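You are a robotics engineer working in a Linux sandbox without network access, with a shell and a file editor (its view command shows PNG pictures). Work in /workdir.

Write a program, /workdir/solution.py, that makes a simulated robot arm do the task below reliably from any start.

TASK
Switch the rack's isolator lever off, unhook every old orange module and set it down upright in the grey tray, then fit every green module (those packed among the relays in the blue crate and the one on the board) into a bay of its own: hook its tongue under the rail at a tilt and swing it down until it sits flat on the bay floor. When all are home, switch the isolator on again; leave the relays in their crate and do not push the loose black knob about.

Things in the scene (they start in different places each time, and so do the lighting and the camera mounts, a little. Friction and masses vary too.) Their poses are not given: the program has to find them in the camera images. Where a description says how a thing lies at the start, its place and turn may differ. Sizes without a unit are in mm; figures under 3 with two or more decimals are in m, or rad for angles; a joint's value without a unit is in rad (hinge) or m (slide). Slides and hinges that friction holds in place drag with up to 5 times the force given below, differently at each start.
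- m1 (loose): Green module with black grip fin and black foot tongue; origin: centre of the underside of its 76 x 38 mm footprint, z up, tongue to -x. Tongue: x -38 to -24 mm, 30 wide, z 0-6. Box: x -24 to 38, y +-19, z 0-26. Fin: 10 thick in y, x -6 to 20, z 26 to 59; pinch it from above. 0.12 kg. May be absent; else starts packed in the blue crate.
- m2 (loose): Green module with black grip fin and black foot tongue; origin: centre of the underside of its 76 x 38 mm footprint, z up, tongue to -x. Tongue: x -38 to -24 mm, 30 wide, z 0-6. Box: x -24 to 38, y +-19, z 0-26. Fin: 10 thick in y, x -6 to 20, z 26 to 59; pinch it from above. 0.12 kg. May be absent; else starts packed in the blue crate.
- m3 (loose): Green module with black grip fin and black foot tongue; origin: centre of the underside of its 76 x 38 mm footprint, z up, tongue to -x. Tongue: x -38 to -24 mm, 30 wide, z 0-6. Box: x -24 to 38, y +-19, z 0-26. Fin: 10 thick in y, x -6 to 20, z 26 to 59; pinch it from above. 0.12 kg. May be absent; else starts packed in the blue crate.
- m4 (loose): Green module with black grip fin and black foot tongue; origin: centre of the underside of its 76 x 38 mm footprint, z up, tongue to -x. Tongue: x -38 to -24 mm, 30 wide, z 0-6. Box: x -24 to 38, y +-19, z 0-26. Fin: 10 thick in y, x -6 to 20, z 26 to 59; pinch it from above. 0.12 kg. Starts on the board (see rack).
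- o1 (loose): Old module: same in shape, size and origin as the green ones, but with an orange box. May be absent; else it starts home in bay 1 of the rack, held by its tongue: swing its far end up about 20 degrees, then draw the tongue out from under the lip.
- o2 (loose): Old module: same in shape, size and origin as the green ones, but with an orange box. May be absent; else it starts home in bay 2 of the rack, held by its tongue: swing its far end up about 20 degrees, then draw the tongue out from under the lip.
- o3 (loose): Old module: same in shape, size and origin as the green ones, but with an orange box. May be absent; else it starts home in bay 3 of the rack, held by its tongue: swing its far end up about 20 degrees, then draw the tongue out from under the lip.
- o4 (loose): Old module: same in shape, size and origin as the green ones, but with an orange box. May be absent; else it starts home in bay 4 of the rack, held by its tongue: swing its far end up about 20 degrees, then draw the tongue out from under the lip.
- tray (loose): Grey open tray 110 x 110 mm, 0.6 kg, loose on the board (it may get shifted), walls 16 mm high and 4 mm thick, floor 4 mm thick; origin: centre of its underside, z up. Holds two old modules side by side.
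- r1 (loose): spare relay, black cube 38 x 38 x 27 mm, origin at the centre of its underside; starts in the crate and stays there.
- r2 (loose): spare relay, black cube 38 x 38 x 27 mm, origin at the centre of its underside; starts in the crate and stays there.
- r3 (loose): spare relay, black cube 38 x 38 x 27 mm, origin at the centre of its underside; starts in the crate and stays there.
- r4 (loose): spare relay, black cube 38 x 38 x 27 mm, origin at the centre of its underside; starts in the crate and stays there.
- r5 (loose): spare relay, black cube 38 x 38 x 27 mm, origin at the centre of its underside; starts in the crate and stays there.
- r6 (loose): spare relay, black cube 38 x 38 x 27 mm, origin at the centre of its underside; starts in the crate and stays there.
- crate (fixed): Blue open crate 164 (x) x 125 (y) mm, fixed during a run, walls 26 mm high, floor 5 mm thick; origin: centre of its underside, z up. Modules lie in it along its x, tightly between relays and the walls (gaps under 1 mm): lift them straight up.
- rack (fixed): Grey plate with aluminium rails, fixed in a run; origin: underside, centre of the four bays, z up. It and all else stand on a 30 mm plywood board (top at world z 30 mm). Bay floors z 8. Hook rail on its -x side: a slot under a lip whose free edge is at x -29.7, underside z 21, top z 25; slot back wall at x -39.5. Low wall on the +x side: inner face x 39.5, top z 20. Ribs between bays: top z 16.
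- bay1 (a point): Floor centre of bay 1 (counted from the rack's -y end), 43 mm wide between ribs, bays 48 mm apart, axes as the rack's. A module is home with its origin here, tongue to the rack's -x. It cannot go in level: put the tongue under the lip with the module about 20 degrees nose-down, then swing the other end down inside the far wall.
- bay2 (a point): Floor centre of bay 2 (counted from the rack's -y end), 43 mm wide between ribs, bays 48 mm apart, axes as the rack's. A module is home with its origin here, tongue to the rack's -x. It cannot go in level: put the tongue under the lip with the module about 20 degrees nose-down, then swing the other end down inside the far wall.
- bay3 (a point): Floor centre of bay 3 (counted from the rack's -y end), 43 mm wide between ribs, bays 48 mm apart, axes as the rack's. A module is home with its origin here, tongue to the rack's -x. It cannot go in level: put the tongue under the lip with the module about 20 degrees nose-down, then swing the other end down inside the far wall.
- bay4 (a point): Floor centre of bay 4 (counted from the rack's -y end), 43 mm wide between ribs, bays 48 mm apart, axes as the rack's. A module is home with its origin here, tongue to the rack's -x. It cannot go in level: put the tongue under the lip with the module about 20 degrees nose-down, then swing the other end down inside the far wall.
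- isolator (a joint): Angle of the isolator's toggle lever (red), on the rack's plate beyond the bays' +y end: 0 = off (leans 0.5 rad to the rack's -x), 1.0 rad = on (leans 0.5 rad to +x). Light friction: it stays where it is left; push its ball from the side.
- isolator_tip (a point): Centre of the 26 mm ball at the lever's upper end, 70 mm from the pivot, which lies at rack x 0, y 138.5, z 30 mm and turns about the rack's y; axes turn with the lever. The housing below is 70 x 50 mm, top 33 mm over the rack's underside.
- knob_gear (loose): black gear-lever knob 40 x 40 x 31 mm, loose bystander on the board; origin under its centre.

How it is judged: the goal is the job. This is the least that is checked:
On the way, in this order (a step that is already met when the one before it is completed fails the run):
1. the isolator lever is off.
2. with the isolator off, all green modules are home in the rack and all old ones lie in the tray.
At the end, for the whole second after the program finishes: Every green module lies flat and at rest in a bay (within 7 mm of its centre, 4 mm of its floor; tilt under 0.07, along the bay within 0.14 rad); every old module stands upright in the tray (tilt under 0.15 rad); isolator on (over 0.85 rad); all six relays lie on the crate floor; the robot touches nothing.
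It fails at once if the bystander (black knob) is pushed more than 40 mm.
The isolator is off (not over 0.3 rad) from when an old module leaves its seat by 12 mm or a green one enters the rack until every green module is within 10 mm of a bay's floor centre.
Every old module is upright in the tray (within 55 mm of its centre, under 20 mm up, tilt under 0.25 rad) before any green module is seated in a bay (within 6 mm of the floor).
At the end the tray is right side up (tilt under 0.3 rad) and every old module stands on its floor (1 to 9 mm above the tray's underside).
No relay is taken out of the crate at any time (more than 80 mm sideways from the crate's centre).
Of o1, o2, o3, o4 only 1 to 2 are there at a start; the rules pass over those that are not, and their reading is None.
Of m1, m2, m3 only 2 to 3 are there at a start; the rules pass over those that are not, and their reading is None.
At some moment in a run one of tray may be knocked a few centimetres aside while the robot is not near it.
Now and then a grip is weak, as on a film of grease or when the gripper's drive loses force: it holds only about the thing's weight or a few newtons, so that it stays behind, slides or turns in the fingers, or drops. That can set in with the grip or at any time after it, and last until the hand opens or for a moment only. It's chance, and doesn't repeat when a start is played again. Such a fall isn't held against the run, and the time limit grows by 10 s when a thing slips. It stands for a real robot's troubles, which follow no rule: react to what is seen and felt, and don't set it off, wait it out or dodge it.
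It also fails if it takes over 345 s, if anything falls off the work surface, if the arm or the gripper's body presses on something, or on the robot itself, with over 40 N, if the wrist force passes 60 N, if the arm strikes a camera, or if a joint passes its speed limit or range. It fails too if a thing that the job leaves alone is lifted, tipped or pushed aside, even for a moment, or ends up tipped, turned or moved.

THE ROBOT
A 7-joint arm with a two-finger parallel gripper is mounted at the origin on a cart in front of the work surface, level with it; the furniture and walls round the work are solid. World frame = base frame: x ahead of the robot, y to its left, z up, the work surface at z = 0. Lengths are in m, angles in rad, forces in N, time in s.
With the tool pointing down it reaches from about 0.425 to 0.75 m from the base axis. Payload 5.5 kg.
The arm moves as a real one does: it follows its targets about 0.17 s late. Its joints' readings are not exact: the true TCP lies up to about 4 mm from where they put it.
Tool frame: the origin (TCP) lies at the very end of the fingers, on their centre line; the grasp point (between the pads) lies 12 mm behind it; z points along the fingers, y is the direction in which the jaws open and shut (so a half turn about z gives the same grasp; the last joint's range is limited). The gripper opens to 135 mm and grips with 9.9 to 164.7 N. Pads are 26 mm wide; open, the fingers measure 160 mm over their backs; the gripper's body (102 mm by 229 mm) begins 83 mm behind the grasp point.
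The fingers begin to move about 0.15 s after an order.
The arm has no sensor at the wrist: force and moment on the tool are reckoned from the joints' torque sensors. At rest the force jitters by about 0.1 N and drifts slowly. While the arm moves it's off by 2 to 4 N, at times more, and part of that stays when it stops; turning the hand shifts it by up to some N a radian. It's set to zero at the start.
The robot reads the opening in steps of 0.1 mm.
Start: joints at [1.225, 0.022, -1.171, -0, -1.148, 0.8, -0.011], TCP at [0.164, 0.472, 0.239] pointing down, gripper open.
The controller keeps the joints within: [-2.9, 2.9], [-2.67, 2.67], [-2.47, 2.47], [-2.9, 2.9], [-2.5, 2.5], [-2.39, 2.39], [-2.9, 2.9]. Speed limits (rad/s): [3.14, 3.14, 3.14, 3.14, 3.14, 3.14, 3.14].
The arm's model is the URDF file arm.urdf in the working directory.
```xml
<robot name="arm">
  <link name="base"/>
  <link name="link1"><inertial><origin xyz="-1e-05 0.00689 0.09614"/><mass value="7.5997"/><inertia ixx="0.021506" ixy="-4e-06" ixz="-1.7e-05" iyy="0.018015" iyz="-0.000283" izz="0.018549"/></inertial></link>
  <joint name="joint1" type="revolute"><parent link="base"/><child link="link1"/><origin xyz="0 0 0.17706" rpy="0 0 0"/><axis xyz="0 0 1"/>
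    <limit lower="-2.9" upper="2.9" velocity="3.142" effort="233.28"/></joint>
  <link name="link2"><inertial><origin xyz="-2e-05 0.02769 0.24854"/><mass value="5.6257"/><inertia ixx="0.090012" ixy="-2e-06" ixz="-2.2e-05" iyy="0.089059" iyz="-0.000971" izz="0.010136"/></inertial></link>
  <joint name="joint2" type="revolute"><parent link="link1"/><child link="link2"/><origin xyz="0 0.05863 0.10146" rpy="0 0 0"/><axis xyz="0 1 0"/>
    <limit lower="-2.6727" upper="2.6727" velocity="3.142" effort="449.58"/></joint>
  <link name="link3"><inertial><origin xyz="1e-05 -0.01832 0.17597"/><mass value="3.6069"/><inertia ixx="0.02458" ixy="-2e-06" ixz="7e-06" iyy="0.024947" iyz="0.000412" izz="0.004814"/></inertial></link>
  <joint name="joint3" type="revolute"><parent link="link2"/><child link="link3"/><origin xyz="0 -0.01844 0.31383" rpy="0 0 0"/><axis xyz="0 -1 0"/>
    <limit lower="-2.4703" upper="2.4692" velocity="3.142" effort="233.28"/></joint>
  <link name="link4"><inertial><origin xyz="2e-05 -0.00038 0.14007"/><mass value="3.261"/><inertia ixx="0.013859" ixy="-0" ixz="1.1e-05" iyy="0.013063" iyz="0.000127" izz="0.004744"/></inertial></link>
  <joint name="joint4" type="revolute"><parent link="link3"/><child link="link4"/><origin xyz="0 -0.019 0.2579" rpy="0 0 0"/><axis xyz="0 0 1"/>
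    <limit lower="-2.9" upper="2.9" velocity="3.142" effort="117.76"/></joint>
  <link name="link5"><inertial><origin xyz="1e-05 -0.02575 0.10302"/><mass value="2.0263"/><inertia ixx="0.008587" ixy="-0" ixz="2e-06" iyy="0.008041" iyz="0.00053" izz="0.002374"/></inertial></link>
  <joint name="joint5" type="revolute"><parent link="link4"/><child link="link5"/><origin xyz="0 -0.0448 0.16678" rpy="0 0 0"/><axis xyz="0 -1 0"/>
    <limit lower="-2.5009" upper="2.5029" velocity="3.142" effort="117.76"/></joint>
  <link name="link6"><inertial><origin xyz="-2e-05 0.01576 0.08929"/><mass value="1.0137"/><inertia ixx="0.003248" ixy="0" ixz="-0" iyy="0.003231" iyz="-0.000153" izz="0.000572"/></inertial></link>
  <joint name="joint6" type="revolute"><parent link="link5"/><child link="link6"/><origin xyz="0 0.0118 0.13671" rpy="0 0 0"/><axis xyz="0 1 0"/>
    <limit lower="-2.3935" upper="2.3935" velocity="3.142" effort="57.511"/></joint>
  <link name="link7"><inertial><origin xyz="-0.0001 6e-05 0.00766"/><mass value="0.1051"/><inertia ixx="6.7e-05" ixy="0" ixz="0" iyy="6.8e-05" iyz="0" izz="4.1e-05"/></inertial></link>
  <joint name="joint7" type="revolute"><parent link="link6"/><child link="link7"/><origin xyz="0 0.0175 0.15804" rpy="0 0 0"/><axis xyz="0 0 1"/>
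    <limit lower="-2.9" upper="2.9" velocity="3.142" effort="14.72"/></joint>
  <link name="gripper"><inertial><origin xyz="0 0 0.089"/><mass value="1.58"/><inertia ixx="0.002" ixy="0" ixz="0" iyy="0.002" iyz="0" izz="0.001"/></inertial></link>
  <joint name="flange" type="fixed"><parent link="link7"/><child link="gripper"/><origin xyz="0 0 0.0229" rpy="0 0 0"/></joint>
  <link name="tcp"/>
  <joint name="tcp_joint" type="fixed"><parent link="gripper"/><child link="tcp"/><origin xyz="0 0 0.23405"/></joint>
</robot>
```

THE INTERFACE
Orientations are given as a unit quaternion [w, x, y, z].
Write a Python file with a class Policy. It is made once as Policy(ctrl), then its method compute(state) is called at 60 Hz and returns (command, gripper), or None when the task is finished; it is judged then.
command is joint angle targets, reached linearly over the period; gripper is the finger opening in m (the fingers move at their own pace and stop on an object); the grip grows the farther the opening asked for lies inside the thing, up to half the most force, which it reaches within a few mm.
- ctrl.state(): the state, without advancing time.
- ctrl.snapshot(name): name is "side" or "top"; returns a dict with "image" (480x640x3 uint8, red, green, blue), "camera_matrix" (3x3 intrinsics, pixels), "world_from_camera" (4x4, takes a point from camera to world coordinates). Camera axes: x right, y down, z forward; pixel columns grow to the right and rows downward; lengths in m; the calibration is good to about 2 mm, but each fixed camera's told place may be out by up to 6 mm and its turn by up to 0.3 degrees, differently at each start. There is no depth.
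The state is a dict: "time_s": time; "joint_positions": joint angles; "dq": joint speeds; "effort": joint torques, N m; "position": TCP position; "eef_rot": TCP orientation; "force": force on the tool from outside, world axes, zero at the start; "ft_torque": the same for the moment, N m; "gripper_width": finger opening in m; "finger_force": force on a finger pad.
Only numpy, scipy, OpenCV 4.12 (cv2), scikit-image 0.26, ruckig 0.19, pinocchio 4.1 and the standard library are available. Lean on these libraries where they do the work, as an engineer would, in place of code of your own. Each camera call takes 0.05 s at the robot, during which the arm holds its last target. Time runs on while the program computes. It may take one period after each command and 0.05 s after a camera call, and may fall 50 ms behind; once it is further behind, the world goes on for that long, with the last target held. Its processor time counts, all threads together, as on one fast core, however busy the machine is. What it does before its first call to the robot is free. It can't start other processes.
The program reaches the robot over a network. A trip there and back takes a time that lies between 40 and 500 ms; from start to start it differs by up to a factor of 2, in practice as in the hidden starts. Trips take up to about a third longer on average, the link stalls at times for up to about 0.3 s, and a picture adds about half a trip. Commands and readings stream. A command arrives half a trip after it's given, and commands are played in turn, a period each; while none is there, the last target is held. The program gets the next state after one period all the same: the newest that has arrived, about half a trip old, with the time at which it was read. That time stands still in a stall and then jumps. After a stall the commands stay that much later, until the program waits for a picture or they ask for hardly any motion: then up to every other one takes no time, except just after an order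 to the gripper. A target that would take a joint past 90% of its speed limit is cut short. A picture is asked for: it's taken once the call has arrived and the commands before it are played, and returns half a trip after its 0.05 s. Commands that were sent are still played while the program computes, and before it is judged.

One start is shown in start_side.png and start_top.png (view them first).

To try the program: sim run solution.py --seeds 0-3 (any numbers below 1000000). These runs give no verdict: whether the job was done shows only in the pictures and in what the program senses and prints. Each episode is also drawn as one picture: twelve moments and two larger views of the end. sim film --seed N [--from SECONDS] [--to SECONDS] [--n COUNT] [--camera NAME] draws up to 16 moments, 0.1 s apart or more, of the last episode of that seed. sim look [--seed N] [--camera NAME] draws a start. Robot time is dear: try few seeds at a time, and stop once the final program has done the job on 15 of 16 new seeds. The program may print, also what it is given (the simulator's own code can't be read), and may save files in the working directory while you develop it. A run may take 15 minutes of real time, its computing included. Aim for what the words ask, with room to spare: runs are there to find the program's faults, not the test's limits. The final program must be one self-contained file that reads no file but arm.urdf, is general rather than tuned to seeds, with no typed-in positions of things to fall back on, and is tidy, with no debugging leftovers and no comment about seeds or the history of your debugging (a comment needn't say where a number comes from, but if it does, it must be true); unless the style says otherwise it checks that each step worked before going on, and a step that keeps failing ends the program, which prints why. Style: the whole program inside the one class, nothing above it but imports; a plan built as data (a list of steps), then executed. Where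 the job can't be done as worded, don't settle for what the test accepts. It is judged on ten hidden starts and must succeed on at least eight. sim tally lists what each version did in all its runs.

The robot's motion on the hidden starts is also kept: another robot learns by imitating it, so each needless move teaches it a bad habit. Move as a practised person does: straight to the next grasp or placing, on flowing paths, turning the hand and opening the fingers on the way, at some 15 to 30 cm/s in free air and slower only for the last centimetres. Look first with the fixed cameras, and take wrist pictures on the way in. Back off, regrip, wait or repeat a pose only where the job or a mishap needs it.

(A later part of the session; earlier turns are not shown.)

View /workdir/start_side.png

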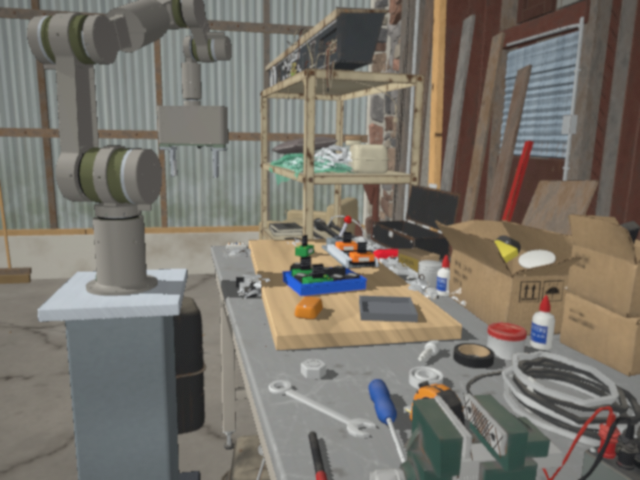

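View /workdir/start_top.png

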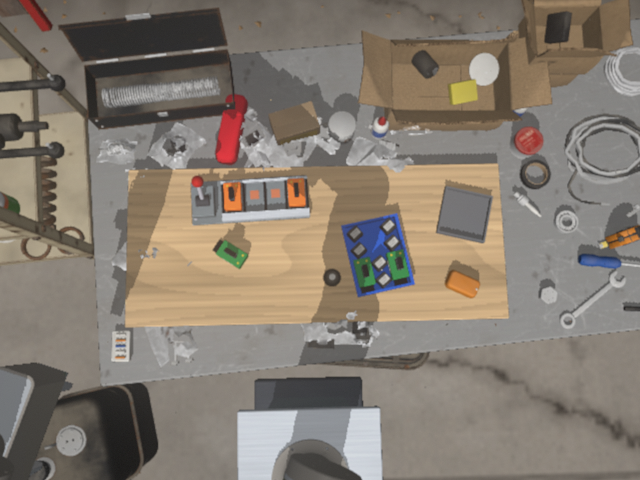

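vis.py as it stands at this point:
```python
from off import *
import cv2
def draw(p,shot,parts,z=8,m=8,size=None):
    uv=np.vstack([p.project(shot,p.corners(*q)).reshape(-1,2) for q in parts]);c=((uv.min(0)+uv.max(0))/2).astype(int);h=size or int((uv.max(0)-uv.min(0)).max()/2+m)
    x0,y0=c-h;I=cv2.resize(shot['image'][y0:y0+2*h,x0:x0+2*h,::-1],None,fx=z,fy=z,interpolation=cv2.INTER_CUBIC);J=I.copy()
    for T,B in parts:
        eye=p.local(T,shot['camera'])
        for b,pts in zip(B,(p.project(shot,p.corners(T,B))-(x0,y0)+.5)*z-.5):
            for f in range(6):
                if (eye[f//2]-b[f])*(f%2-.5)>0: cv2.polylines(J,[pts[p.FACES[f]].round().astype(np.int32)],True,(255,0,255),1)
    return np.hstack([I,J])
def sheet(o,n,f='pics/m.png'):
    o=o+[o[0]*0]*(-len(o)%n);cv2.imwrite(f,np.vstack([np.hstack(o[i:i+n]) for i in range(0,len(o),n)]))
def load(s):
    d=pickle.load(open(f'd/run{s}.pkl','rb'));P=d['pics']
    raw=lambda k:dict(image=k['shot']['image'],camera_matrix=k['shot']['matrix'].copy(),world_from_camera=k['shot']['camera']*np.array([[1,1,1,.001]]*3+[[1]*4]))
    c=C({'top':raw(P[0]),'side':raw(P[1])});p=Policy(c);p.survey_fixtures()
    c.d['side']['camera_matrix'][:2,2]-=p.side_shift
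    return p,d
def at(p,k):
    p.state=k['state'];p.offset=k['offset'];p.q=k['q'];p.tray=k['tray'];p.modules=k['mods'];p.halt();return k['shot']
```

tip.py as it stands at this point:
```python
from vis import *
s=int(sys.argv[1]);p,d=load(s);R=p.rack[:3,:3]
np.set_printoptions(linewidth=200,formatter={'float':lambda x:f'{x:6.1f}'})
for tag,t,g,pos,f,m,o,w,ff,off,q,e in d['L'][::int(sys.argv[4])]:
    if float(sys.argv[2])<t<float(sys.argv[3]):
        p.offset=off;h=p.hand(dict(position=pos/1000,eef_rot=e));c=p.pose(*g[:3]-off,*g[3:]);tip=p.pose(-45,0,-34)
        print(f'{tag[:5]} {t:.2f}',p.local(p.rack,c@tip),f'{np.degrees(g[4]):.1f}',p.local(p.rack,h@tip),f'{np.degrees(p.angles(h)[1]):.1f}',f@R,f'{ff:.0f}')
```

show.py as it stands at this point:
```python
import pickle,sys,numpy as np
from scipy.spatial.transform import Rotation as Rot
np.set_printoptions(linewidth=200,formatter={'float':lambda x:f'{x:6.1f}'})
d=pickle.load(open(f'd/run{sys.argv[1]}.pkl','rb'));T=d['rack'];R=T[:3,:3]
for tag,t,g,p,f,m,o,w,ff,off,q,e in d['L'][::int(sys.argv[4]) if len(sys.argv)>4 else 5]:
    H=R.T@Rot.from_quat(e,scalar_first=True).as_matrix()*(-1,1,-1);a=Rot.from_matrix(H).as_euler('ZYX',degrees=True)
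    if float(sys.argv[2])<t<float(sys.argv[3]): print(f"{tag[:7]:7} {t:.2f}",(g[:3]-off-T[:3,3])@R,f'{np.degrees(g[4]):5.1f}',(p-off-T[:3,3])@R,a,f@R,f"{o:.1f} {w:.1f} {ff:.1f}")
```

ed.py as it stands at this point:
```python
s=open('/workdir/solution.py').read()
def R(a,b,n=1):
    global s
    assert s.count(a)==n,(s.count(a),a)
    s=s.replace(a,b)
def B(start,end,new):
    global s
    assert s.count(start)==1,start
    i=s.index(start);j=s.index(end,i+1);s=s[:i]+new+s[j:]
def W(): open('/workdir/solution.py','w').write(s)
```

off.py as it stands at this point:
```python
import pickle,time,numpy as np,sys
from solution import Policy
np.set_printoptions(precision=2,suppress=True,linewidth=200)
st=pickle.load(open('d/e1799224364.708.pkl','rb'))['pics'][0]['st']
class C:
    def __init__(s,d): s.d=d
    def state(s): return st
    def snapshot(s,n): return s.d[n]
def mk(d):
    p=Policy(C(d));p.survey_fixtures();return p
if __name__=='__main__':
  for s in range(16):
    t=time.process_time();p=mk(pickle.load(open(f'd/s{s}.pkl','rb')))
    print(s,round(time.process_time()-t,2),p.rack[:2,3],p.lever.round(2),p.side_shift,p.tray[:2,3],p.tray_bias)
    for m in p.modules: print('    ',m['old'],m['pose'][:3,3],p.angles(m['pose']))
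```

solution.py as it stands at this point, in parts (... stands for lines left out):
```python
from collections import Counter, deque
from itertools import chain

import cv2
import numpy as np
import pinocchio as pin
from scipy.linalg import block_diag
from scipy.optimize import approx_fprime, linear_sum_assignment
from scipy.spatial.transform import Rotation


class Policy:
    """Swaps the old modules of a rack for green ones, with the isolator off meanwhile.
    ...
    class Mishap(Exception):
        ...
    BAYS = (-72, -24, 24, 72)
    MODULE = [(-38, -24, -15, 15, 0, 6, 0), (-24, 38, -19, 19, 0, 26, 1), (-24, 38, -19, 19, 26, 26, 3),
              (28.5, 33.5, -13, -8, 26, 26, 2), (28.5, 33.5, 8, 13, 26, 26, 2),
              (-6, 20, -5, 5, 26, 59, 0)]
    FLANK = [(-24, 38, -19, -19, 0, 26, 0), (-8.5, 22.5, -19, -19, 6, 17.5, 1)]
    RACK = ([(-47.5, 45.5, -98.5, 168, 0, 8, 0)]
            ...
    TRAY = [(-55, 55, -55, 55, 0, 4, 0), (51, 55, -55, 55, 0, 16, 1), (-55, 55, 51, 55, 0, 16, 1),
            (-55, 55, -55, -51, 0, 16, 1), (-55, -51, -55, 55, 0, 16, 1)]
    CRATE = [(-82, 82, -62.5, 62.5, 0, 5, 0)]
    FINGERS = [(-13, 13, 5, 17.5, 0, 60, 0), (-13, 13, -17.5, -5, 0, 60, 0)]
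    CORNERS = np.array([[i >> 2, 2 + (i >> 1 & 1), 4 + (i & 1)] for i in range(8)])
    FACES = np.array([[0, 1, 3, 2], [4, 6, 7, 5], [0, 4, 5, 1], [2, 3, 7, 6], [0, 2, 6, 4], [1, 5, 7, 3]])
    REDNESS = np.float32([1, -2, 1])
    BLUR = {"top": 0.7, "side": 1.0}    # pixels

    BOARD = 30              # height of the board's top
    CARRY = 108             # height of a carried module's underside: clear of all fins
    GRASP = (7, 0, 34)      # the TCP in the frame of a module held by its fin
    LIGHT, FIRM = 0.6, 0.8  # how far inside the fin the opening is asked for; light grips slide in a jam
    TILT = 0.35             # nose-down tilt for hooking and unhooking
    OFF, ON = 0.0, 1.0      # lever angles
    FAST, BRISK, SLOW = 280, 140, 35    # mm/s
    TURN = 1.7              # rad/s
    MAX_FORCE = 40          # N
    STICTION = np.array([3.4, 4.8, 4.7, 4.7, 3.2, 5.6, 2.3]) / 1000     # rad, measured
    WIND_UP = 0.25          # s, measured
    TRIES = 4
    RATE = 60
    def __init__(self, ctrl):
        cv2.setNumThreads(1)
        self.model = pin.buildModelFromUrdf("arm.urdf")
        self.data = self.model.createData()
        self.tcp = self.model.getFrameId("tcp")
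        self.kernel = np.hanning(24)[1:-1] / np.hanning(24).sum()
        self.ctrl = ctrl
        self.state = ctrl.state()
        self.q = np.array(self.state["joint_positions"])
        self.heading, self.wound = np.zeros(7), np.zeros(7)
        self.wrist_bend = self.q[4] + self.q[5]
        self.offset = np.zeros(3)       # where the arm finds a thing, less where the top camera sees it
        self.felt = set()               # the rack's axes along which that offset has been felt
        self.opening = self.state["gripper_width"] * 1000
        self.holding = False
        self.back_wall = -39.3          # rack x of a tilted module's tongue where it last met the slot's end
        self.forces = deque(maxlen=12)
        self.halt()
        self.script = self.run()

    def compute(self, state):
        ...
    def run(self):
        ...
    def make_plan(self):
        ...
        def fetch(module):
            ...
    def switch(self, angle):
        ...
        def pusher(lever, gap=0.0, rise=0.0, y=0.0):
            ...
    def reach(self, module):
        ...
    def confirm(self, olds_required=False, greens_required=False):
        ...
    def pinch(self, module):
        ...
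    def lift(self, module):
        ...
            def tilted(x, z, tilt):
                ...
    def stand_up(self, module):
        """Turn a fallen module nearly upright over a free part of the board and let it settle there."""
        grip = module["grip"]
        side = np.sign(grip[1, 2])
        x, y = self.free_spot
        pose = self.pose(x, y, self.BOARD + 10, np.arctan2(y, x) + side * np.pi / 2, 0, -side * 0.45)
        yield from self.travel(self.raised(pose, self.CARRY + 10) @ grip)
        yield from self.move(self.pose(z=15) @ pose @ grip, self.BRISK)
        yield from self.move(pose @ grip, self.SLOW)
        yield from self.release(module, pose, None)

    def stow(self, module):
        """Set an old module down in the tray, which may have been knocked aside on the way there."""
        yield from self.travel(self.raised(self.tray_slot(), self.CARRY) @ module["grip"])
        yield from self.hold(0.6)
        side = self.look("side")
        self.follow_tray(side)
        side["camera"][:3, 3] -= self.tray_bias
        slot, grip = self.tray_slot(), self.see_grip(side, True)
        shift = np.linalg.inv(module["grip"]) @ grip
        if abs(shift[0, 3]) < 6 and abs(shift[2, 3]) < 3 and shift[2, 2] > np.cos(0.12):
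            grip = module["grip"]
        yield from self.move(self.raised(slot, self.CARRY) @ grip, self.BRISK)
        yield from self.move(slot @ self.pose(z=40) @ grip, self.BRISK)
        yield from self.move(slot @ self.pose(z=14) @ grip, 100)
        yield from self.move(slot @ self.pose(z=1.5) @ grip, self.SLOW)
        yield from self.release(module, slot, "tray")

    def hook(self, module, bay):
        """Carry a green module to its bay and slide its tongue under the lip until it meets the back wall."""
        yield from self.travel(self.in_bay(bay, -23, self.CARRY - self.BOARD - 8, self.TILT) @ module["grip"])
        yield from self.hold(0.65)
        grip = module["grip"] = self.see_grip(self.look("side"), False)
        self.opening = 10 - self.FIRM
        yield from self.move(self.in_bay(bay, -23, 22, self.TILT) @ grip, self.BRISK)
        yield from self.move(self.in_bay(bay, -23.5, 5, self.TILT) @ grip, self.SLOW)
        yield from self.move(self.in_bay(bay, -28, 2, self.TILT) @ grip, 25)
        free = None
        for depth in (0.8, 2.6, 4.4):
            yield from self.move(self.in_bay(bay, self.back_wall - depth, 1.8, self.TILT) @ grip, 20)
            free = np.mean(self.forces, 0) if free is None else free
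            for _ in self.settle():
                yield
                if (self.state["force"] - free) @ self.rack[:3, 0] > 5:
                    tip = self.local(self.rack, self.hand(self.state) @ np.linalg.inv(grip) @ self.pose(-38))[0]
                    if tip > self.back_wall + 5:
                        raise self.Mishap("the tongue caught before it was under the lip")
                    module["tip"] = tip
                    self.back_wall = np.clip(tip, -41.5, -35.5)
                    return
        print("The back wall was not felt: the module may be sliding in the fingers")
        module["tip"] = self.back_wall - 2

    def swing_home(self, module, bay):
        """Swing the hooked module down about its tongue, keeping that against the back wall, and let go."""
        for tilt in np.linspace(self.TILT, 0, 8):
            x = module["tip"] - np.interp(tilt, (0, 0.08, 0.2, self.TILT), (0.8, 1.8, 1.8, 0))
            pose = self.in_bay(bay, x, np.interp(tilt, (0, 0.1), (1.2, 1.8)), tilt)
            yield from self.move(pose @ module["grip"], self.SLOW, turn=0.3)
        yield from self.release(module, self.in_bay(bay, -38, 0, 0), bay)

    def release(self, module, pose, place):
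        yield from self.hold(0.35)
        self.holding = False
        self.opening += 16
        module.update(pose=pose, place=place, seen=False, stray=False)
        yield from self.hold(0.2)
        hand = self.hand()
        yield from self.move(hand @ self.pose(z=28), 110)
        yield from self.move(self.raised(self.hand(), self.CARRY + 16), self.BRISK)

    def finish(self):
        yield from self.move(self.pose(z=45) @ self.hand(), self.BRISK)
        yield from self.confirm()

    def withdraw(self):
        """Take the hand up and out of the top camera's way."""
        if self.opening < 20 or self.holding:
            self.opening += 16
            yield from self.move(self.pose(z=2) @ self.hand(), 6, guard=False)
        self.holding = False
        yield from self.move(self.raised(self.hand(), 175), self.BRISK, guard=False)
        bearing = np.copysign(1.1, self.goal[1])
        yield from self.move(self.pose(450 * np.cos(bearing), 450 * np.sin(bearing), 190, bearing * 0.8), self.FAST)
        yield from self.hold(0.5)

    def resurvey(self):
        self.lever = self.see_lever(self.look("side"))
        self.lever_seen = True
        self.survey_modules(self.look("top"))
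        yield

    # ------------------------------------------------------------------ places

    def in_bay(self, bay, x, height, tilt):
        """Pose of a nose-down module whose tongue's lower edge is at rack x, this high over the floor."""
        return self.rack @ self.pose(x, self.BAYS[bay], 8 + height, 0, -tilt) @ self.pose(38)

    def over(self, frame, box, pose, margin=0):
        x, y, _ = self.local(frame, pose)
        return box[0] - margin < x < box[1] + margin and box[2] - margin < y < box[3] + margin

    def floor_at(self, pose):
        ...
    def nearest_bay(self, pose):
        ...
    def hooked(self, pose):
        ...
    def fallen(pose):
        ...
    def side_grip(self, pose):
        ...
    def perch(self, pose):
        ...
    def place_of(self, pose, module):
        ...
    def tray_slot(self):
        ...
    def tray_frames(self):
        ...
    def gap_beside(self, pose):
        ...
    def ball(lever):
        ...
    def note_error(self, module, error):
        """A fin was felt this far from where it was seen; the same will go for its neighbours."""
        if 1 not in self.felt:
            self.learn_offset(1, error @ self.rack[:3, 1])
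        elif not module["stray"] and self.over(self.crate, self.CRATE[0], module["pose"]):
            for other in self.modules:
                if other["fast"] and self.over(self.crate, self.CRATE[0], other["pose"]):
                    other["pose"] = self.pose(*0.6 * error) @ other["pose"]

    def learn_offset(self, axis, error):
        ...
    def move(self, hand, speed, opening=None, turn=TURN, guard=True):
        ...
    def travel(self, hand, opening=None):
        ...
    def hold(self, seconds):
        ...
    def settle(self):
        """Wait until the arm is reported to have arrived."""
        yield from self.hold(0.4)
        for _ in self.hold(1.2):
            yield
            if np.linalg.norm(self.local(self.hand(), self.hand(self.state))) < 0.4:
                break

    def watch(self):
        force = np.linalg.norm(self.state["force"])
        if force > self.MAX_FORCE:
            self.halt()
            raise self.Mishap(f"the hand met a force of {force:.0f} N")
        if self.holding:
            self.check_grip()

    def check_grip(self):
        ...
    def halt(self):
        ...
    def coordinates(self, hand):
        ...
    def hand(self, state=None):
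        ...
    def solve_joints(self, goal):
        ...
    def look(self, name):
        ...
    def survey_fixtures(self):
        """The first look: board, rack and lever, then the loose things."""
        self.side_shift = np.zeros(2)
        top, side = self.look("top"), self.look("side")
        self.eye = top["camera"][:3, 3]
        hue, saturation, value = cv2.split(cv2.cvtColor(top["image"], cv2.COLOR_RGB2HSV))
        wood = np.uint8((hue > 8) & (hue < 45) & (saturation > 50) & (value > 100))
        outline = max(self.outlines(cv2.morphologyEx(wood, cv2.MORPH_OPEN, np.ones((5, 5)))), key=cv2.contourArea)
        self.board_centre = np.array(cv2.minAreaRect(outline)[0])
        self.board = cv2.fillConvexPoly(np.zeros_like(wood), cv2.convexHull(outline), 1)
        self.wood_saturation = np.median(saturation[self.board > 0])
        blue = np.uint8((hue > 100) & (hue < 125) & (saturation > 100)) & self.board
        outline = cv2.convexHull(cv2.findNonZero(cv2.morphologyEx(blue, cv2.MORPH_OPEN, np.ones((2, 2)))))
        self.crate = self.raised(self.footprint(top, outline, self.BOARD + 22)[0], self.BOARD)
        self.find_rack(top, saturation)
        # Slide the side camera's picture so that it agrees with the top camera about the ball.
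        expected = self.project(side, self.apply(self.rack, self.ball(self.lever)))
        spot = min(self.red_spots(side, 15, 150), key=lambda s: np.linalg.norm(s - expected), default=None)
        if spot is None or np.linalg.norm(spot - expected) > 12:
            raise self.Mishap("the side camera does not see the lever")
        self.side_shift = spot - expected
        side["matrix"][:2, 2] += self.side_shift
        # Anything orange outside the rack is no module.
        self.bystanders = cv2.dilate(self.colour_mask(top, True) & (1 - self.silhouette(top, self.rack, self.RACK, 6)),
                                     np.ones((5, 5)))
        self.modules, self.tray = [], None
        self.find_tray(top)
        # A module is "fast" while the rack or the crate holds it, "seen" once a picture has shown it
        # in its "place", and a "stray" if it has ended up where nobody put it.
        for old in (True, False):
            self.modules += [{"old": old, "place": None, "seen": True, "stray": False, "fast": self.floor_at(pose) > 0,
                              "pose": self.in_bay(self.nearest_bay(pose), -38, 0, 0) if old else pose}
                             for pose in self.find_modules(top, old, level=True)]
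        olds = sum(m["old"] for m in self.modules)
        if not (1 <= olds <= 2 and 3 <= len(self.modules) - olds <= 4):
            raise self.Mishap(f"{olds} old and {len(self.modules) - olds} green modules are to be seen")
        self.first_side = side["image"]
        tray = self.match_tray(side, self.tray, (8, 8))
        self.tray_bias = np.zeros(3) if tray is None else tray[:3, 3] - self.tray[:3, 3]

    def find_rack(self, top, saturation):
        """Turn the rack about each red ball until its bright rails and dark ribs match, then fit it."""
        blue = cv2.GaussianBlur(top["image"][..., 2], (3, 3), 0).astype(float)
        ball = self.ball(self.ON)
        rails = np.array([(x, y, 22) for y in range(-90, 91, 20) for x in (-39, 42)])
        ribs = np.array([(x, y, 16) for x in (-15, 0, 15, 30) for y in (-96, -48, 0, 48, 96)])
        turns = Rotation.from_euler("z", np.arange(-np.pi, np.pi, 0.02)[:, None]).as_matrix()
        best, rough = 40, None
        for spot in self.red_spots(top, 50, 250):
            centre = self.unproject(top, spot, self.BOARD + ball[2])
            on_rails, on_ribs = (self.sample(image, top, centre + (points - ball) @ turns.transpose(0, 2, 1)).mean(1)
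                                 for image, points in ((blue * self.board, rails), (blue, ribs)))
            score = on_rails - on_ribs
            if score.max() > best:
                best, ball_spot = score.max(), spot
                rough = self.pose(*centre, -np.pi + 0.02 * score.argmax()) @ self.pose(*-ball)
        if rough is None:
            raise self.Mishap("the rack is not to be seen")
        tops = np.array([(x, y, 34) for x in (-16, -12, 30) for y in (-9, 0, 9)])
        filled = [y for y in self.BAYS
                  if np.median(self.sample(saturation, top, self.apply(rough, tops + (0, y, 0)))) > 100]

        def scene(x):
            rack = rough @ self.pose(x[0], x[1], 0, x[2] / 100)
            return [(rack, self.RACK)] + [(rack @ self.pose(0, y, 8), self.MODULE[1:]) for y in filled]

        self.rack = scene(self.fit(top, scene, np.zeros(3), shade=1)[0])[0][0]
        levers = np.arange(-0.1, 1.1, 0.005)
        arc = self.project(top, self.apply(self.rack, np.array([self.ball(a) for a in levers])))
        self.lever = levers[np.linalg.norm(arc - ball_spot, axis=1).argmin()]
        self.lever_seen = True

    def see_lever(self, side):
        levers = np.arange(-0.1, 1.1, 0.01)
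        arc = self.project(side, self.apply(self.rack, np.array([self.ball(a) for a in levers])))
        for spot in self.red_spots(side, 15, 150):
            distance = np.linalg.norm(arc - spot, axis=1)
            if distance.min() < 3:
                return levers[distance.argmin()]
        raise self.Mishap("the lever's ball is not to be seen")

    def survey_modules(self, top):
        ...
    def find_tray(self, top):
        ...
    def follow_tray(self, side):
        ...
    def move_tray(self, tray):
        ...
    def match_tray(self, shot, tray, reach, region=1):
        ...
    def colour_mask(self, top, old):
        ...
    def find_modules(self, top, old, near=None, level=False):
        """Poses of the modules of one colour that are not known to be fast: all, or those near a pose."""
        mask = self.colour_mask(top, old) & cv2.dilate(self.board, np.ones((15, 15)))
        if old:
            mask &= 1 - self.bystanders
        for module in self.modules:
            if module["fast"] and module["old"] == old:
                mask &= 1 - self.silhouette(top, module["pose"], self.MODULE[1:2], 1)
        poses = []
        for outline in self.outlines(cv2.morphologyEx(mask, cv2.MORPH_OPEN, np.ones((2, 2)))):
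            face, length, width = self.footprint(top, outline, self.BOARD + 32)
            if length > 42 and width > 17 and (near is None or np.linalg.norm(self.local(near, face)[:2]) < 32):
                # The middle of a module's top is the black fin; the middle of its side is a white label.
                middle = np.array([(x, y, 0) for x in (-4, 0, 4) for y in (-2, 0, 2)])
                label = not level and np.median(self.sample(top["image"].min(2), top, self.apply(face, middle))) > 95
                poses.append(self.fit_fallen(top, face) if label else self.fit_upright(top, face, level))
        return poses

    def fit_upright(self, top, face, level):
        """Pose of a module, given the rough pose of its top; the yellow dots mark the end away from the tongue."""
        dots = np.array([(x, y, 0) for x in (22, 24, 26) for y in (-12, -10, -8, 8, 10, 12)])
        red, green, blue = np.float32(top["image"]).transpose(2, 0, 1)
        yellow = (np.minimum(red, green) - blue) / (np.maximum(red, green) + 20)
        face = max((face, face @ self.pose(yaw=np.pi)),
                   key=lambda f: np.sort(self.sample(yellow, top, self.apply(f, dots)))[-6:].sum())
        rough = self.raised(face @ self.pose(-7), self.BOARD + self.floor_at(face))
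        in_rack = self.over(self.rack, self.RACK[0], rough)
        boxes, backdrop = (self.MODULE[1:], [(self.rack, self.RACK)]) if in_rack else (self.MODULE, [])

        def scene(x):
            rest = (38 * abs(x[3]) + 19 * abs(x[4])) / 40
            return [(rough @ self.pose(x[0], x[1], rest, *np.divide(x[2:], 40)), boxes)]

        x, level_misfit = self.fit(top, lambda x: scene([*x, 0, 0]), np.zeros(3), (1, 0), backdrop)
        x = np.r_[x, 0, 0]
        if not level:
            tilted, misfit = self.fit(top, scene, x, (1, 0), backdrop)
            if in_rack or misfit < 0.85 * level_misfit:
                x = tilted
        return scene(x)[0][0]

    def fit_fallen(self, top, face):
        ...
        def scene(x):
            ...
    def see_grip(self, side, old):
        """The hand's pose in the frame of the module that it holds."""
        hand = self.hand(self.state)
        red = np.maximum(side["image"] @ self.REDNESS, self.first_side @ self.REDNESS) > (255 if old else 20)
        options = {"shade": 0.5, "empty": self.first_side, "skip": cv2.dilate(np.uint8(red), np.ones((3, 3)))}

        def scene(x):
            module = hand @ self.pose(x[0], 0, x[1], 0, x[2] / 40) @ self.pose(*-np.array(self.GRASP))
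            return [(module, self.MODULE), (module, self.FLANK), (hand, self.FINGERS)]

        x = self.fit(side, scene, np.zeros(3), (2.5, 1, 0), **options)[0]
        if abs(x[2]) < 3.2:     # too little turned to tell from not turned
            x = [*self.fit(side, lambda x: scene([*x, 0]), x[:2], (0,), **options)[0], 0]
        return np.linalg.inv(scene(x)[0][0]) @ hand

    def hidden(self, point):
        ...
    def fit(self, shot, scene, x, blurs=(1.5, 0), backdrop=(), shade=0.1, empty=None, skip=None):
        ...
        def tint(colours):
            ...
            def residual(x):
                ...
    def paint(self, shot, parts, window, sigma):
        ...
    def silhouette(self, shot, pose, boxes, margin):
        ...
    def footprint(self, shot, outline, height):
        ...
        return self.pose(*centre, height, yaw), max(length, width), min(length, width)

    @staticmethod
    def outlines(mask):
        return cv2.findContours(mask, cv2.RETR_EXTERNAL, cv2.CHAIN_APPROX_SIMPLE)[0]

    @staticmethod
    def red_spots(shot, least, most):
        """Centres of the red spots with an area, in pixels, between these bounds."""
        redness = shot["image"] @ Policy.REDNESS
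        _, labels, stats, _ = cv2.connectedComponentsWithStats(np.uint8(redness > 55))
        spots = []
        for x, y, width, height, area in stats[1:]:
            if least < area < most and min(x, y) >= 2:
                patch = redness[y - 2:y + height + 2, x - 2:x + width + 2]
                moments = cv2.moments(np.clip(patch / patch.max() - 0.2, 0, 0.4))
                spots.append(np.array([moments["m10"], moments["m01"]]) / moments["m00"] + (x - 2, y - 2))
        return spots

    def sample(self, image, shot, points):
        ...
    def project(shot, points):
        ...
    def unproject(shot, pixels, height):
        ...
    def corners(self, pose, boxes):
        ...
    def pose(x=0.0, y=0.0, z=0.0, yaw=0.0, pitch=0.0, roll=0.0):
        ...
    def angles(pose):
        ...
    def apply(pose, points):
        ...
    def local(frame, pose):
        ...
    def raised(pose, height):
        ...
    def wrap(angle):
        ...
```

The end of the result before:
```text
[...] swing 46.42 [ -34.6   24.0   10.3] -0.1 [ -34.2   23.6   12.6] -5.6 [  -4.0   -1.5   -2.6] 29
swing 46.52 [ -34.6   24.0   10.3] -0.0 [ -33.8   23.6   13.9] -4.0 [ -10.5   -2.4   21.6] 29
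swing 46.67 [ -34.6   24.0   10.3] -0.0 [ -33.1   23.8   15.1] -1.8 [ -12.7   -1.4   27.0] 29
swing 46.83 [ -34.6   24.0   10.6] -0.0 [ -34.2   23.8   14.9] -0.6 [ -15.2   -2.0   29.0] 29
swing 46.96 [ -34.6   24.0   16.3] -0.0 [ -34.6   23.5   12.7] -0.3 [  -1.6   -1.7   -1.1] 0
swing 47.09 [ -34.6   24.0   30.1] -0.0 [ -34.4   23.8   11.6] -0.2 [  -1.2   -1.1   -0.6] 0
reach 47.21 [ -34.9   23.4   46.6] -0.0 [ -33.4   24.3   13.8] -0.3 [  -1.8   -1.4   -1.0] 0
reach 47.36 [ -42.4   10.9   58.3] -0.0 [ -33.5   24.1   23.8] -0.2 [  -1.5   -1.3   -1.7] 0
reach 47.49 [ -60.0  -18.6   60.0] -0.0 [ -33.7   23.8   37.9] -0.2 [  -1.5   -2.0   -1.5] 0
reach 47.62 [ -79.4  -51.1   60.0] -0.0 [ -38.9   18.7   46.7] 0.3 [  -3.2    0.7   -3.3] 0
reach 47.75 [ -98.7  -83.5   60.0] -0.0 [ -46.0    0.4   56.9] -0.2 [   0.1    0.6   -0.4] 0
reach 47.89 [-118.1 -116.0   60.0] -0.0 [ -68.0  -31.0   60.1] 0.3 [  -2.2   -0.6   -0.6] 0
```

```bash
cd /workdir && export OMP_NUM_THREADS=1; cat > t11.py <<'E'
from vis import *
for s in (0,1,2,3,4,5,6,7,8,9,10):
    try: p,d=load(s)
    except Exception as e: print(s,e);continue
    k=[k for k in d['pics'] if k['name']=='top'][-1]
    p.tray=k['tray'];p.modules=[]
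    out=[]
    for T in p.find_modules(k['shot'],False):
        if p.over(p.rack,p.RACK[0],T):
            b=p.nearest_bay(T);e=np.linalg.inv(p.in_bay(b,-38,0,0))@T@p.pose(7,0,26);out.append((b,round(e[0,3]-7,1),round(e[1,3],1)))
    print(s,[tuple(map(float,o)) for o in sorted(out)],'olds',[p.nearest_bay(m['pose']) for m in load(s)[0].modules if m['old']], k['offset'])
E
python t11.py
```

```text
Traceback (most recent call last):
  File "/workdir/t11.py", line 8, in <module>
    for T in p.find_modules(k['shot'],False):
             ~~~~~~~~~~~~~~^^^^^^^^^^^^^^^^^
  File "/workdir/solution.py", line 746, in find_modules
    poses.append(self.fit_fallen(top, face) if label else self.fit_upright(top, face, level))
                                                          ~~~~~~~~~~~~~~~~^^^^^^^^^^^^^^^^^^
  File "/workdir/solution.py", line 764, in fit_upright
    x, level_misfit = self.fit(top, lambda x: scene([*x, 0, 0]), np.zeros(3), (1, 0), backdrop)
                      ~~~~~~~~^^^^^^^^^^^^^^^^^^^^^^^^^^^^^^^^^^^^^^^^^^^^^^^^^^^^^^^^^^^^^^^^^
  File "/workdir/solution.py", line 829, in fit
    window, sigma = (x0, y0, x1 - x0, y1 - y0), np.hypot(shot["blur"], blur)
                                                         ~~~~^^^^^^^^
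KeyError: 'blur'
```

```bash
cd /workdir && export OMP_NUM_THREADS=1; sed -i "s/    p.tray=k\['tray'\];p.modules=\[\]/    p.tray=k['tray'];p.modules=[];k['shot']['blur']=.7/" t11.py; python t11.py
```

```text
0 [(0.0, -0.6, 0.4), (1.0, -1.5, 0.2), (2.0, -1.0, -0.0)] olds [2] [-5.76 -1.15  0.  ]
1 [(0.0, -2.3, -0.7), (2.0, -2.1, 0.2)] olds [1] [ 2.68 -8.81  0.  ]
2 [(0.0, -2.1, -0.3), (2.0, -2.4, 0.5)] olds [2] [-6.61 -2.11  0.  ]
3 [(0.0, -1.9, -1.1), (1.0, -2.3, -0.4), (2.0, -2.6, -0.1)] olds [0] [-1.31  3.19  0.  ]
4 [(0.0, -1.9, 0.1), (2.0, -2.3, 0.1), (3.0, -2.7, -0.0)] olds [0, 1] [ 3.62 -1.52  0.  ]
5 [(0.0, -2.7, -0.0), (1.0, -2.9, -0.2), (2.0, -3.0, -0.8)] olds [1] [-1.02 -0.61  0.  ]
6 [(0.0, -0.5, -0.3), (1.0, -0.8, -0.3), (2.0, -0.4, -0.0), (3.0, -0.9, -0.3)] olds [0, 2] [-1.34  0.06  0.  ]
7 [(0.0, 0.9, -0.0), (2.0, 0.1, 0.6), (2.0, 1.8, 25.7)] olds [0, 1] [-2.79 -2.66  0.  ]
8 [(0.0, -1.7, -2.6), (1.0, -1.9, -2.3), (2.0, -2.2, 1.0), (3.0, -3.1, -1.8)] olds [0] [-1.23  0.92  0.  ]
9 [(0.0, 0.6, 0.0), (2.0, -0.9, -0.5)] olds [2, 1] [-9.95 -3.78  0.  ]
10 [(0.0, -1.9, -1.5), (2.0, -1.7, -1.1), (3.0, -1.6, -0.7)] olds [1, 3] [-0.52 -4.7   0.  ]
```

```bash
cd /workdir && export OMP_NUM_THREADS=1; python tip.py 8 52 56.3 10; echo; python show.py 8 6.3 8.6 5
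```

```text
hook 52.08 [ -29.2  -24.0    9.9] -20.1 [ -23.2  -24.3   14.1] -20.1 [  -0.1    4.6   -1.0] 29
hook 52.25 [ -32.6  -24.0    9.8] -20.1 [ -26.2  -24.6   11.1] -20.0 [  -0.1    3.6   -2.7] 29
hook 52.42 [ -35.9  -24.0    9.8] -20.1 [ -28.4  -23.9   10.4] -20.1 [  -0.4    4.6   -2.7] 29
hook 52.58 [ -38.6  -24.0    9.7] -20.1 [ -32.0  -23.7   10.0] -20.1 [   0.2    4.3   -1.8] 29
hook 52.73 [ -39.1  -24.0    9.7] -20.1 [ -35.5  -23.9    9.8] -20.0 [  -0.2    4.6   -2.2] 29
hook 52.92 [ -39.1  -24.0    9.7] -20.1 [ -37.8  -23.9   10.0] -20.1 [   3.7    5.3   -3.3] 29
swing 53.08 [ -39.0  -24.0    9.7] -20.0 [ -37.9  -23.8   10.2] -20.2 [   5.4    4.4   -4.1] 29
swing 53.25 [ -38.4  -24.0    9.7] -19.1 [ -38.0  -23.8   10.2] -20.2 [   6.4    4.4   -4.0] 29
swing 53.41 [ -38.7  -24.0    9.6] -16.5 [ -38.0  -23.9   10.0] -20.1 [   7.2    5.2   -1.3] 29
swing 53.58 [ -39.3  -24.0    9.6] -13.6 [ -38.1  -25.3    9.6] -18.9 [   5.1    6.1   -2.3] 29
swing 53.74 [ -39.7  -24.0    9.5] -10.7 [ -38.3  -25.3    9.7] -16.7 [   5.0    5.5   -1.7] 29
swing 53.92 [ -39.7  -24.0    9.5] -7.9 [ -38.6  -25.4    9.8] -14.0 [   4.9    6.2   -2.8] 29
swing 54.08 [ -39.6  -24.0    9.4] -5.0 [ -38.8  -25.6    9.9] -11.2 [   6.0    6.2   -1.1] 29
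swing 54.24 [ -39.2  -24.0    9.0] -2.2 [ -38.9  -25.7    9.9] -8.5 [   7.0    5.8   -0.7] 29
swing 54.42 [ -38.8  -24.0    8.8] -0.2 [ -39.1  -25.9    9.8] -5.5 [   5.9    6.5   -1.0] 29
swing 54.58 [ -38.8  -24.0    8.8] -0.0 [ -39.2  -26.1    9.5] -2.8 [   4.7    5.3    0.1] 29
swing 54.75 [ -38.8  -24.0    8.8] -0.0 [ -39.3  -26.2    9.0] -1.0 [   5.1    4.8   -0.0] 29
swing 54.92 [ -38.8  -24.0   11.5] -0.0 [ -41.1  -26.5    8.8] -0.2 [  -1.9    4.1   -0.3] 0
swing 55.08 [ -38.8  -24.0   26.6] -0.0 [ -41.3  -25.0    9.0] 0.0 [  -0.4    4.1    0.1] 0
reach 55.25 [ -38.7  -24.7   47.0] -0.0 [ -39.0  -24.3   14.9] -0.1 [  -0.6    5.2   -1.4] 0
reach 55.42 [ -37.6  -45.8   59.3] -0.0 [ -38.9  -24.3   28.5] -0.0 [  -1.2    4.5   -1.4] 0
reach 55.58 [ -35.1  -90.2   60.0] -0.0 [ -39.0  -26.2   44.2] 0.1 [  -0.0    6.1   -1.1] 0
reach 55.73 [ -32.5 -135.9   60.0] -0.0 [ -39.4  -44.6   54.1] 0.3 [  -0.8    6.9   -0.7] 0
reach 55.92 [ -29.9 -181.5   60.0] -0.0 [ -36.1  -87.6   57.5] 0.3 [  -0.1    6.1   -0.6] 0
reach 56.08 [ -27.3 -227.2   60.0] -0.0 [ -30.6 -130.1   61.6] -0.2 [  -0.3    5.4   -0.7] 0
reach 56.24 [ -24.7 -272.8   60.0] -0.0 [ -27.9 -175.7   62.8] -0.3 [  -0.2    5.6   -0.3] 0

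confirm 6.38 [   7.0  -72.0   42.0]   0.0 [   7.6  -69.5   70.5] [  -0.0    0.0    0.0] [  -0.2    4.9   -0.4] 36.0 36.0 0.0
pinch   7.20 [   7.0  -72.0   42.0]   0.0 [   7.1  -71.9   41.8] [  -0.0   -0.0    0.0] [   0.3    4.6   -0.1] 35.1 36.0 0.0
pinch   7.28 [   7.0  -72.0   42.0]   0.0 [   7.1  -72.0   41.8] [  -0.0    0.0    0.0] [   0.4    4.5   -0.3] 33.6 36.0 0.0
pinch   7.37 [   7.0  -72.0   42.0]   0.0 [   7.1  -71.9   41.7] [   0.0    0.0    0.0] [   0.2    4.3   -0.2] 32.1 36.0 0.0
pinch   7.45 [   7.0  -72.0   42.0]   0.0 [   7.1  -72.0   41.7] [  -0.0    0.0    0.0] [   0.3    4.3   -0.2] 30.6 36.0 0.0
pinch   7.54 [   7.0  -72.0   42.0]   0.0 [   7.1  -72.0   41.7] [  -0.0    0.0    0.0] [   0.3    4.3   -0.1] 29.1 35.4 0.0
pinch   7.62 [   7.0  -72.0   42.0]   0.0 [   7.1  -71.9   41.7] [  -0.0    0.0    0.0] [   0.3    4.3    0.0] 27.6 33.9 0.0
pinch   7.70 [   7.0  -72.0   42.0]   0.0 [   7.1  -72.0   41.7] [  -0.0    0.0    0.0] [   0.3    4.3   -0.0] 26.1 32.6 0.0
pinch   7.79 [   7.0  -72.0   42.0]   0.0 [   7.1  -72.0   41.7] [  -0.0    0.0    0.0] [   0.3    4.4   -0.0] 24.6 31.2 0.0
pinch   7.88 [   7.0  -72.0   42.0]   0.0 [   7.1  -71.9   41.7] [  -0.0    0.0    0.0] [   0.3    4.4    0.0] 23.1 29.8 0.0
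pinch   7.96 [   7.0  -72.0   42.0]   0.0 [   7.1  -72.0   41.7] [  -0.0    0.0    0.0] [   0.2    4.4   -0.0] 21.6 28.3 0.0
pinch   8.03 [   7.0  -72.0   42.0]   0.0 [   7.1  -72.0   41.7] [  -0.0    0.0    0.0] [   0.2    4.4    0.0] 20.1 26.9 0.0
pinch   8.12 [   7.0  -72.0   42.0]   0.0 [   7.1  -72.0   41.7] [  -0.0    0.0    0.0] [   0.2    4.3    0.0] 18.6 25.3 0.0
pinch   8.21 [   7.0  -72.0   42.0]   0.0 [   7.1  -72.0   41.7] [  -0.0    0.0    0.0] [   0.2    4.2    0.0] 17.1 23.8 0.0
pinch   8.28 [   7.0  -72.0   42.0]   0.0 [   7.1  -71.9   41.7] [   0.0    0.0    0.0] [   0.2    4.4   -0.0] 15.6 22.5 0.0
pinch   8.38 [   7.0  -72.0   42.0]   0.0 [   7.1  -72.0   41.7] [  -0.0    0.0    0.0] [   0.2    4.3    0.0] 14.1 20.8 0.0
pinch   8.46 [   7.0  -72.0   42.0]   0.0 [   7.1  -72.0   41.7] [  -0.0    0.0    0.0] [   0.2    4.3    0.1] 12.6 19.4 0.0
pinch   8.53 [   7.0  -72.0   42.0]   0.0 [   7.1  -72.0   41.7] [  -0.0    0.0    0.0] [   0.2    4.3    0.1] 11.1 17.9 0.0
```

```bash
cd /workdir && export OMP_NUM_THREADS=1; cp solution.py v12.py; cat > e.py <<'E'
from ed import *
B('''    def hook(self, module, bay):''','''    def finish(self):''','''    def hook(self, module, bay):
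        """Carry a green module to its bay and put its tongue down in front of the lip."""
        yield from self.travel(self.in_bay(bay, -23, self.CARRY - self.BOARD - 8, self.TILT) @ module["grip"])
        yield from self.hold(0.65)
        grip = module["grip"] = self.see_grip(self.look("side"), False)
        self.opening = 10 - self.FIRM
        yield from self.move(self.in_bay(bay, -23, 22, self.TILT) @ grip, self.BRISK)
        yield from self.move(self.in_bay(bay, -23.5, 5, self.TILT) @ grip, self.SLOW)
        yield from self.move(self.in_bay(bay, -28, 2, self.TILT) @ grip, 25)
        self.tare = np.mean(self.forces, 0)

    def swing_home(self, module, bay):
        """Slide the tongue in, swing the module down about it and let go."""
        grip = module["grip"]
        for last_try in (False, True):
            tip, height = yield from self.slide_in(grip, bay)
            for tilt in np.linspace(self.HOOKED_TILT, 0, 6)[1:]:
                ease = np.interp(tilt, (0, 0.1), (0.7, 0))
                yield from self.move(self.in_bay(bay, tip - 1.5 + ease, height - ease, tilt) @ grip, self.SLOW, turn=0.3)
            if (yield from self.swung_clear()) or last_try:
                break
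            print("The module's far end has landed on the low wall")
            yield from self.move(self.in_bay(bay, tip + 1, height, self.HOOKED_TILT) @ grip, self.SLOW, turn=0.6)
            yield from self.move(self.in_bay(bay, -28, 2, self.TILT) @ grip, self.SLOW, turn=0.6)
            yield from self.settle()
            self.back_wall = min(self.back_wall, tip) - 1.5
        yield from self.release(module, self.in_bay(bay, -38, 0, 0), bay)

    def slide_in(self, grip, bay):
        """Push the tongue to the slot's back wall, giving way to floor and lip. Returns its x and height."""
        wall, height = self.back_wall, 1.8
        for time in np.arange(0, 3.3, 1 / self.RATE):
            x = np.interp(time, (0, 0.6, 1.3, 2.7), (-28, wall - 0.8, wall - 0.8, wall - 4.5))
            tilt = np.interp(time, (0.15, 0.6), (self.TILT, self.HOOKED_TILT))
            self.goal = self.coordinates(self.in_bay(bay, x, height, tilt) @ grip)
            yield from self.hold(1 / self.RATE)
            back, _, up = self.push()
            up -= np.clip(up, -2.5, 2.5)
            height = np.clip(height + np.clip(0.4 * up, -3, 3) / self.RATE, -2, 5)
            tip = self.local(self.rack, self.hand(self.state) @ np.linalg.inv(grip) @ self.pose(-38))[0]
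            if back > 5 + 1.2 * abs(up) and tip < wall + 4:
                self.back_wall = np.clip(tip, -42, -38)
                return tip, height
        if tip > wall + 4:
            raise self.Mishap("the tongue caught before it was under the lip")
        print("The back wall was not felt: the module may be sliding in the fingers")
        return wall - 2.5, height

    def swung_clear(self):
        """Wait for the end of a swing; false if something held the module up before it was level."""
        yield from self.hold(0.25)
        for _ in self.hold(1):
            if abs(self.angles(np.linalg.inv(self.hand()) @ self.hand(self.state))[1]) < 0.04:
                return True
            if self.push()[2] > 12:
                return False
            yield
        return False

    def release(self, module, pose, place):
        """Open the fingers and draw them off the fin."""
        self.holding = False
        self.opening += 16
        module.update(pose=pose, place=place, seen=False, stray=False)
        yield from self.hold(0.2)
        yield from self.move(self.hand() @ self.pose(z=28), 110)
        yield from self.move(self.raised(self.hand(), self.CARRY + 16), self.BRISK)

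''')
R('''        yield from self.move(pose @ grip, self.SLOW)
''','''        yield from self.move(pose @ grip, self.SLOW)
        yield from self.hold(0.35)
''')
R('''        yield from self.move(slot @ self.pose(z=1.5) @ grip, self.SLOW)
''','''        yield from self.move(slot @ self.pose(z=1.5) @ grip, self.SLOW)
        yield from self.hold(0.35)
''')
R('''    OFF, ON = 0.0''','''    HOOKED_TILT = 0.26      # once under the lip: leaves the tongue more headroom
    OFF, ON = 0.0''')
R('''        self.back_wall = -39.3          # rack x of a tilted module's tongue where it last met the slot's end
        self.forces = deque(maxlen=12)
''','''        self.back_wall = -39.5          # rack x of the tongue where it last met the slot's end
        self.forces = deque(maxlen=12)
        self.tare = np.zeros(3)         # the force that was read just before a contact
''')
R('''    def watch(self):''','''    def push(self):
        """The contact force on the hand in the rack's axes."""
        return (self.state["force"] - self.tare) @ self.rack[:3, :3]

    def watch(self):''')
R('''            self.learn_offset(1, error @ self.rack[:3, 1])
        elif''','''            self.learn_offset(1, error @ self.rack[:3, 1])
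        elif self.over(self.rack, self.RACK[0], module["pose"]):
            self.offset += 0.4 * self.rack[:3, 1] * (error @ self.rack[:3, 1])
        elif''')
R('''        return np.linalg.inv(scene(x)[0][0]) @ hand
''','''        x[1] -= np.clip(x[1] / 2, -0.7, 0.7)    # a small difference in height is as likely to be the camera's
        return np.linalg.inv(scene(x)[0][0]) @ hand
''')
R('self.red_spots(side, 15, 150)','self.red_spots(side, 32, 15, 150)',2)
R('self.red_spots(top, 50, 250)','self.red_spots(top, 55, 50, 250)')
R('''    def red_spots(shot, least, most):
        """Centres of the red spots with an area, in pixels, between these bounds."""''','''    def red_spots(shot, threshold, least, most):
        """Centres of the spots redder than a threshold with an area, in pixels, between these bounds."""''')
R('''        _, labels, stats, _ = cv2.connectedComponentsWithStats(np.uint8(redness > 55))''','''        stats = cv2.connectedComponentsWithStats(np.uint8(redness > threshold))[2]''')
B('''        for outline in self.outlines(cv2.morphologyEx(mask, cv2.MORPH_OPEN, np.ones((2, 2)))):''','''            if length > 42''','''        for face, length, width in self.patches(top, mask):
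''')
R('''    def fit_upright(self, top, face, level):''','''    def patches(self, top, mask):
        """Footprints of the patches in a mask; a patch too large for one module is cut in two."""
        for outline in self.outlines(cv2.morphologyEx(mask, cv2.MORPH_OPEN, np.ones((2, 2)))):
            face, length, width = self.footprint(top, outline, self.BOARD + 32)
            if length * width < 1.75 * 62 * 38:
                yield face, length, width
                continue
            pixels = np.float64(cv2.findNonZero(cv2.fillPoly(np.zeros_like(mask), [outline], 1)))
            ends = self.project(top, self.apply(face, np.array([(-20, 0, 0), (20, 0, 0)])))
            halves = kmeans2(pixels[:, 0], ends, minit="matrix")[1]
            yield from (self.footprint(top, pixels[halves == half], self.BOARD + 32) for half in set(halves))

    def fit_upright(self, top, face, level):''')
R('''from scipy.linalg''','''from scipy.cluster.vq import kmeans2
from scipy.linalg''')
W()
E
python e.py; cat > t12.py <<'E'
from vis import *
import glob
A=[]
for s in (2,3,4,5,6,7,8,9,10,11):
    p,d=load(s);lv=[]
    for k in d['pics'][2:]:
        k['shot']['blur']=p.BLUR[k['name']]
        if k['name']=='side' and k['tag'] in('confirm','resurvey'):
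            try: lv.append(round(float(p.see_lever(k['shot'])),2))
            except Exception as e: lv.append(None)
    print(s,lv)
    for k in d['pics'][2:]:
        if k['name']=='top':
          for old in (True,False):
            m=p.colour_mask(k['shot'],old)&p.board
            if old: m&=1-p.bystanders
            for o in p.outlines(cv2.morphologyEx(m,cv2.MORPH_OPEN,np.ones((2,2)))):
                f,l,w=p.footprint(k['shot'],o,62)
                if l>42 and w>17:A.append(round(l*w/62/38,1))
print(sorted(zip(*[x.tolist() for x in np.unique(A,return_counts=True)])))
p,d=load(10);k=d['pics'][-1];sh=at(p,k)
for T in p.find_modules(sh,True): print((np.linalg.inv(p.tray)@T)[:3,3],p.angles(T))
E
python t12.py; python off.py | grep -v '^   '
```

```text
2 [0.05, 0.94]
3 [0.06, 0.94]
4 [0.05, 0.93]
5 [0.02, 0.94]
6 [0.04, 0.05, 0.92]
7 [0.05, 0.05, 0.05, 0.05, 0.94]
8 [0.06, 0.95]
9 [-0.01, 0.02, 0.02, 0.02, 0.95]
10 [0.05, 0.97, 0.95, 0.95, 0.95, 0.95]
11 [0.02, 0.02, 0.02, 0.02, 0.02, 0.02, 0.93]
[(0.4, 1), (0.5, 1), (0.6, 1), (0.7, 3), (0.8, 8), (0.9, 5), (1.0, 96), (1.1, 162), (1.2, 16), (2.3, 5)]
[ -3.04 -25.01   4.  ] [-0.14  0.    0.  ]
[-3.19 17.98  4.  ] [-0.19  0.    0.  ]
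0 0.26 [589.64 134.04] 0.98 [-1.65  0.04] [ 548.37 -278.07] [-2.59 -6.73  0.  ]
1 0.23 [543.43 165.75] 0.98 [3.58 1.07] [ 506.85 -326.28] [ 1.76 -9.13  0.  ]
2 0.23 [582.31  27.38] 0.91 [-2.21 -2.01] [ 602.81 -364.99] [-2.06 -4.37  0.  ]
3 0.2 [610.13 105.44] 0.92 [0.73 1.18] [ 429.36 -358.92] [-0.66  4.75  0.  ]
4 0.23 [578.43 197.32] 0.91 [ 0.84 -0.83] [ 584.95 -355.49] [  2.44 -11.     0.  ]
5 0.21 [587.26 109.55] 0.97 [-1.12 -2.61] [ 591.21 -357.15] [-0.12 -6.33  0.  ]
6 0.23 [497.41 220.93] 0.99 [ 1.08 -1.45] [ 498.37 -344.11] [-2.99  3.03  0.  ]
7 0.24 [599.79 137.38] 0.92 [-2.05 -1.13] [ 585.53 -354.97] [-5.53 -5.83  0.  ]
8 0.23 [459.79 170.01] 0.98 [1.01 0.47] [ 589.36 -378.14] [1.92 0.66 0.  ]
9 0.23 [613.65 160.33] 0.96 [-4.34 -1.47] [ 544.35 -342.21] [ -5.66 -11.99   0.  ]
10 0.24 [492.07 193.37] 0.93 [-1.03 -2.17] [ 585.53 -377.9 ] [ 0.36 -4.63  0.  ]
11 0.21 [570.57 192.11] 0.95 [ 1.58 -2.16] [ 586.08 -307.04] [ 2.55 -0.39  0.  ]
12 0.27 [587.14 134.  ] 0.94 [-2.75 -0.55] [ 517.24 -358.87] [-0.07 -4.78  0.  ]
13 0.21 [586.86 183.32] 0.97 [-1.47 -1.19] [ 512.59 -316.  ] [-4.1  -5.74  0.  ]
14 0.3 [570.22  53.31] 0.92 [-0.17  1.05] [ 448.34 -336.13] [ -3.32 -11.39   0.  ]
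15 0.27 [549.98 216.44] 0.99 [0.56 0.16] [ 520.17 -375.04] [-2.4  -4.12  0.  ]
```

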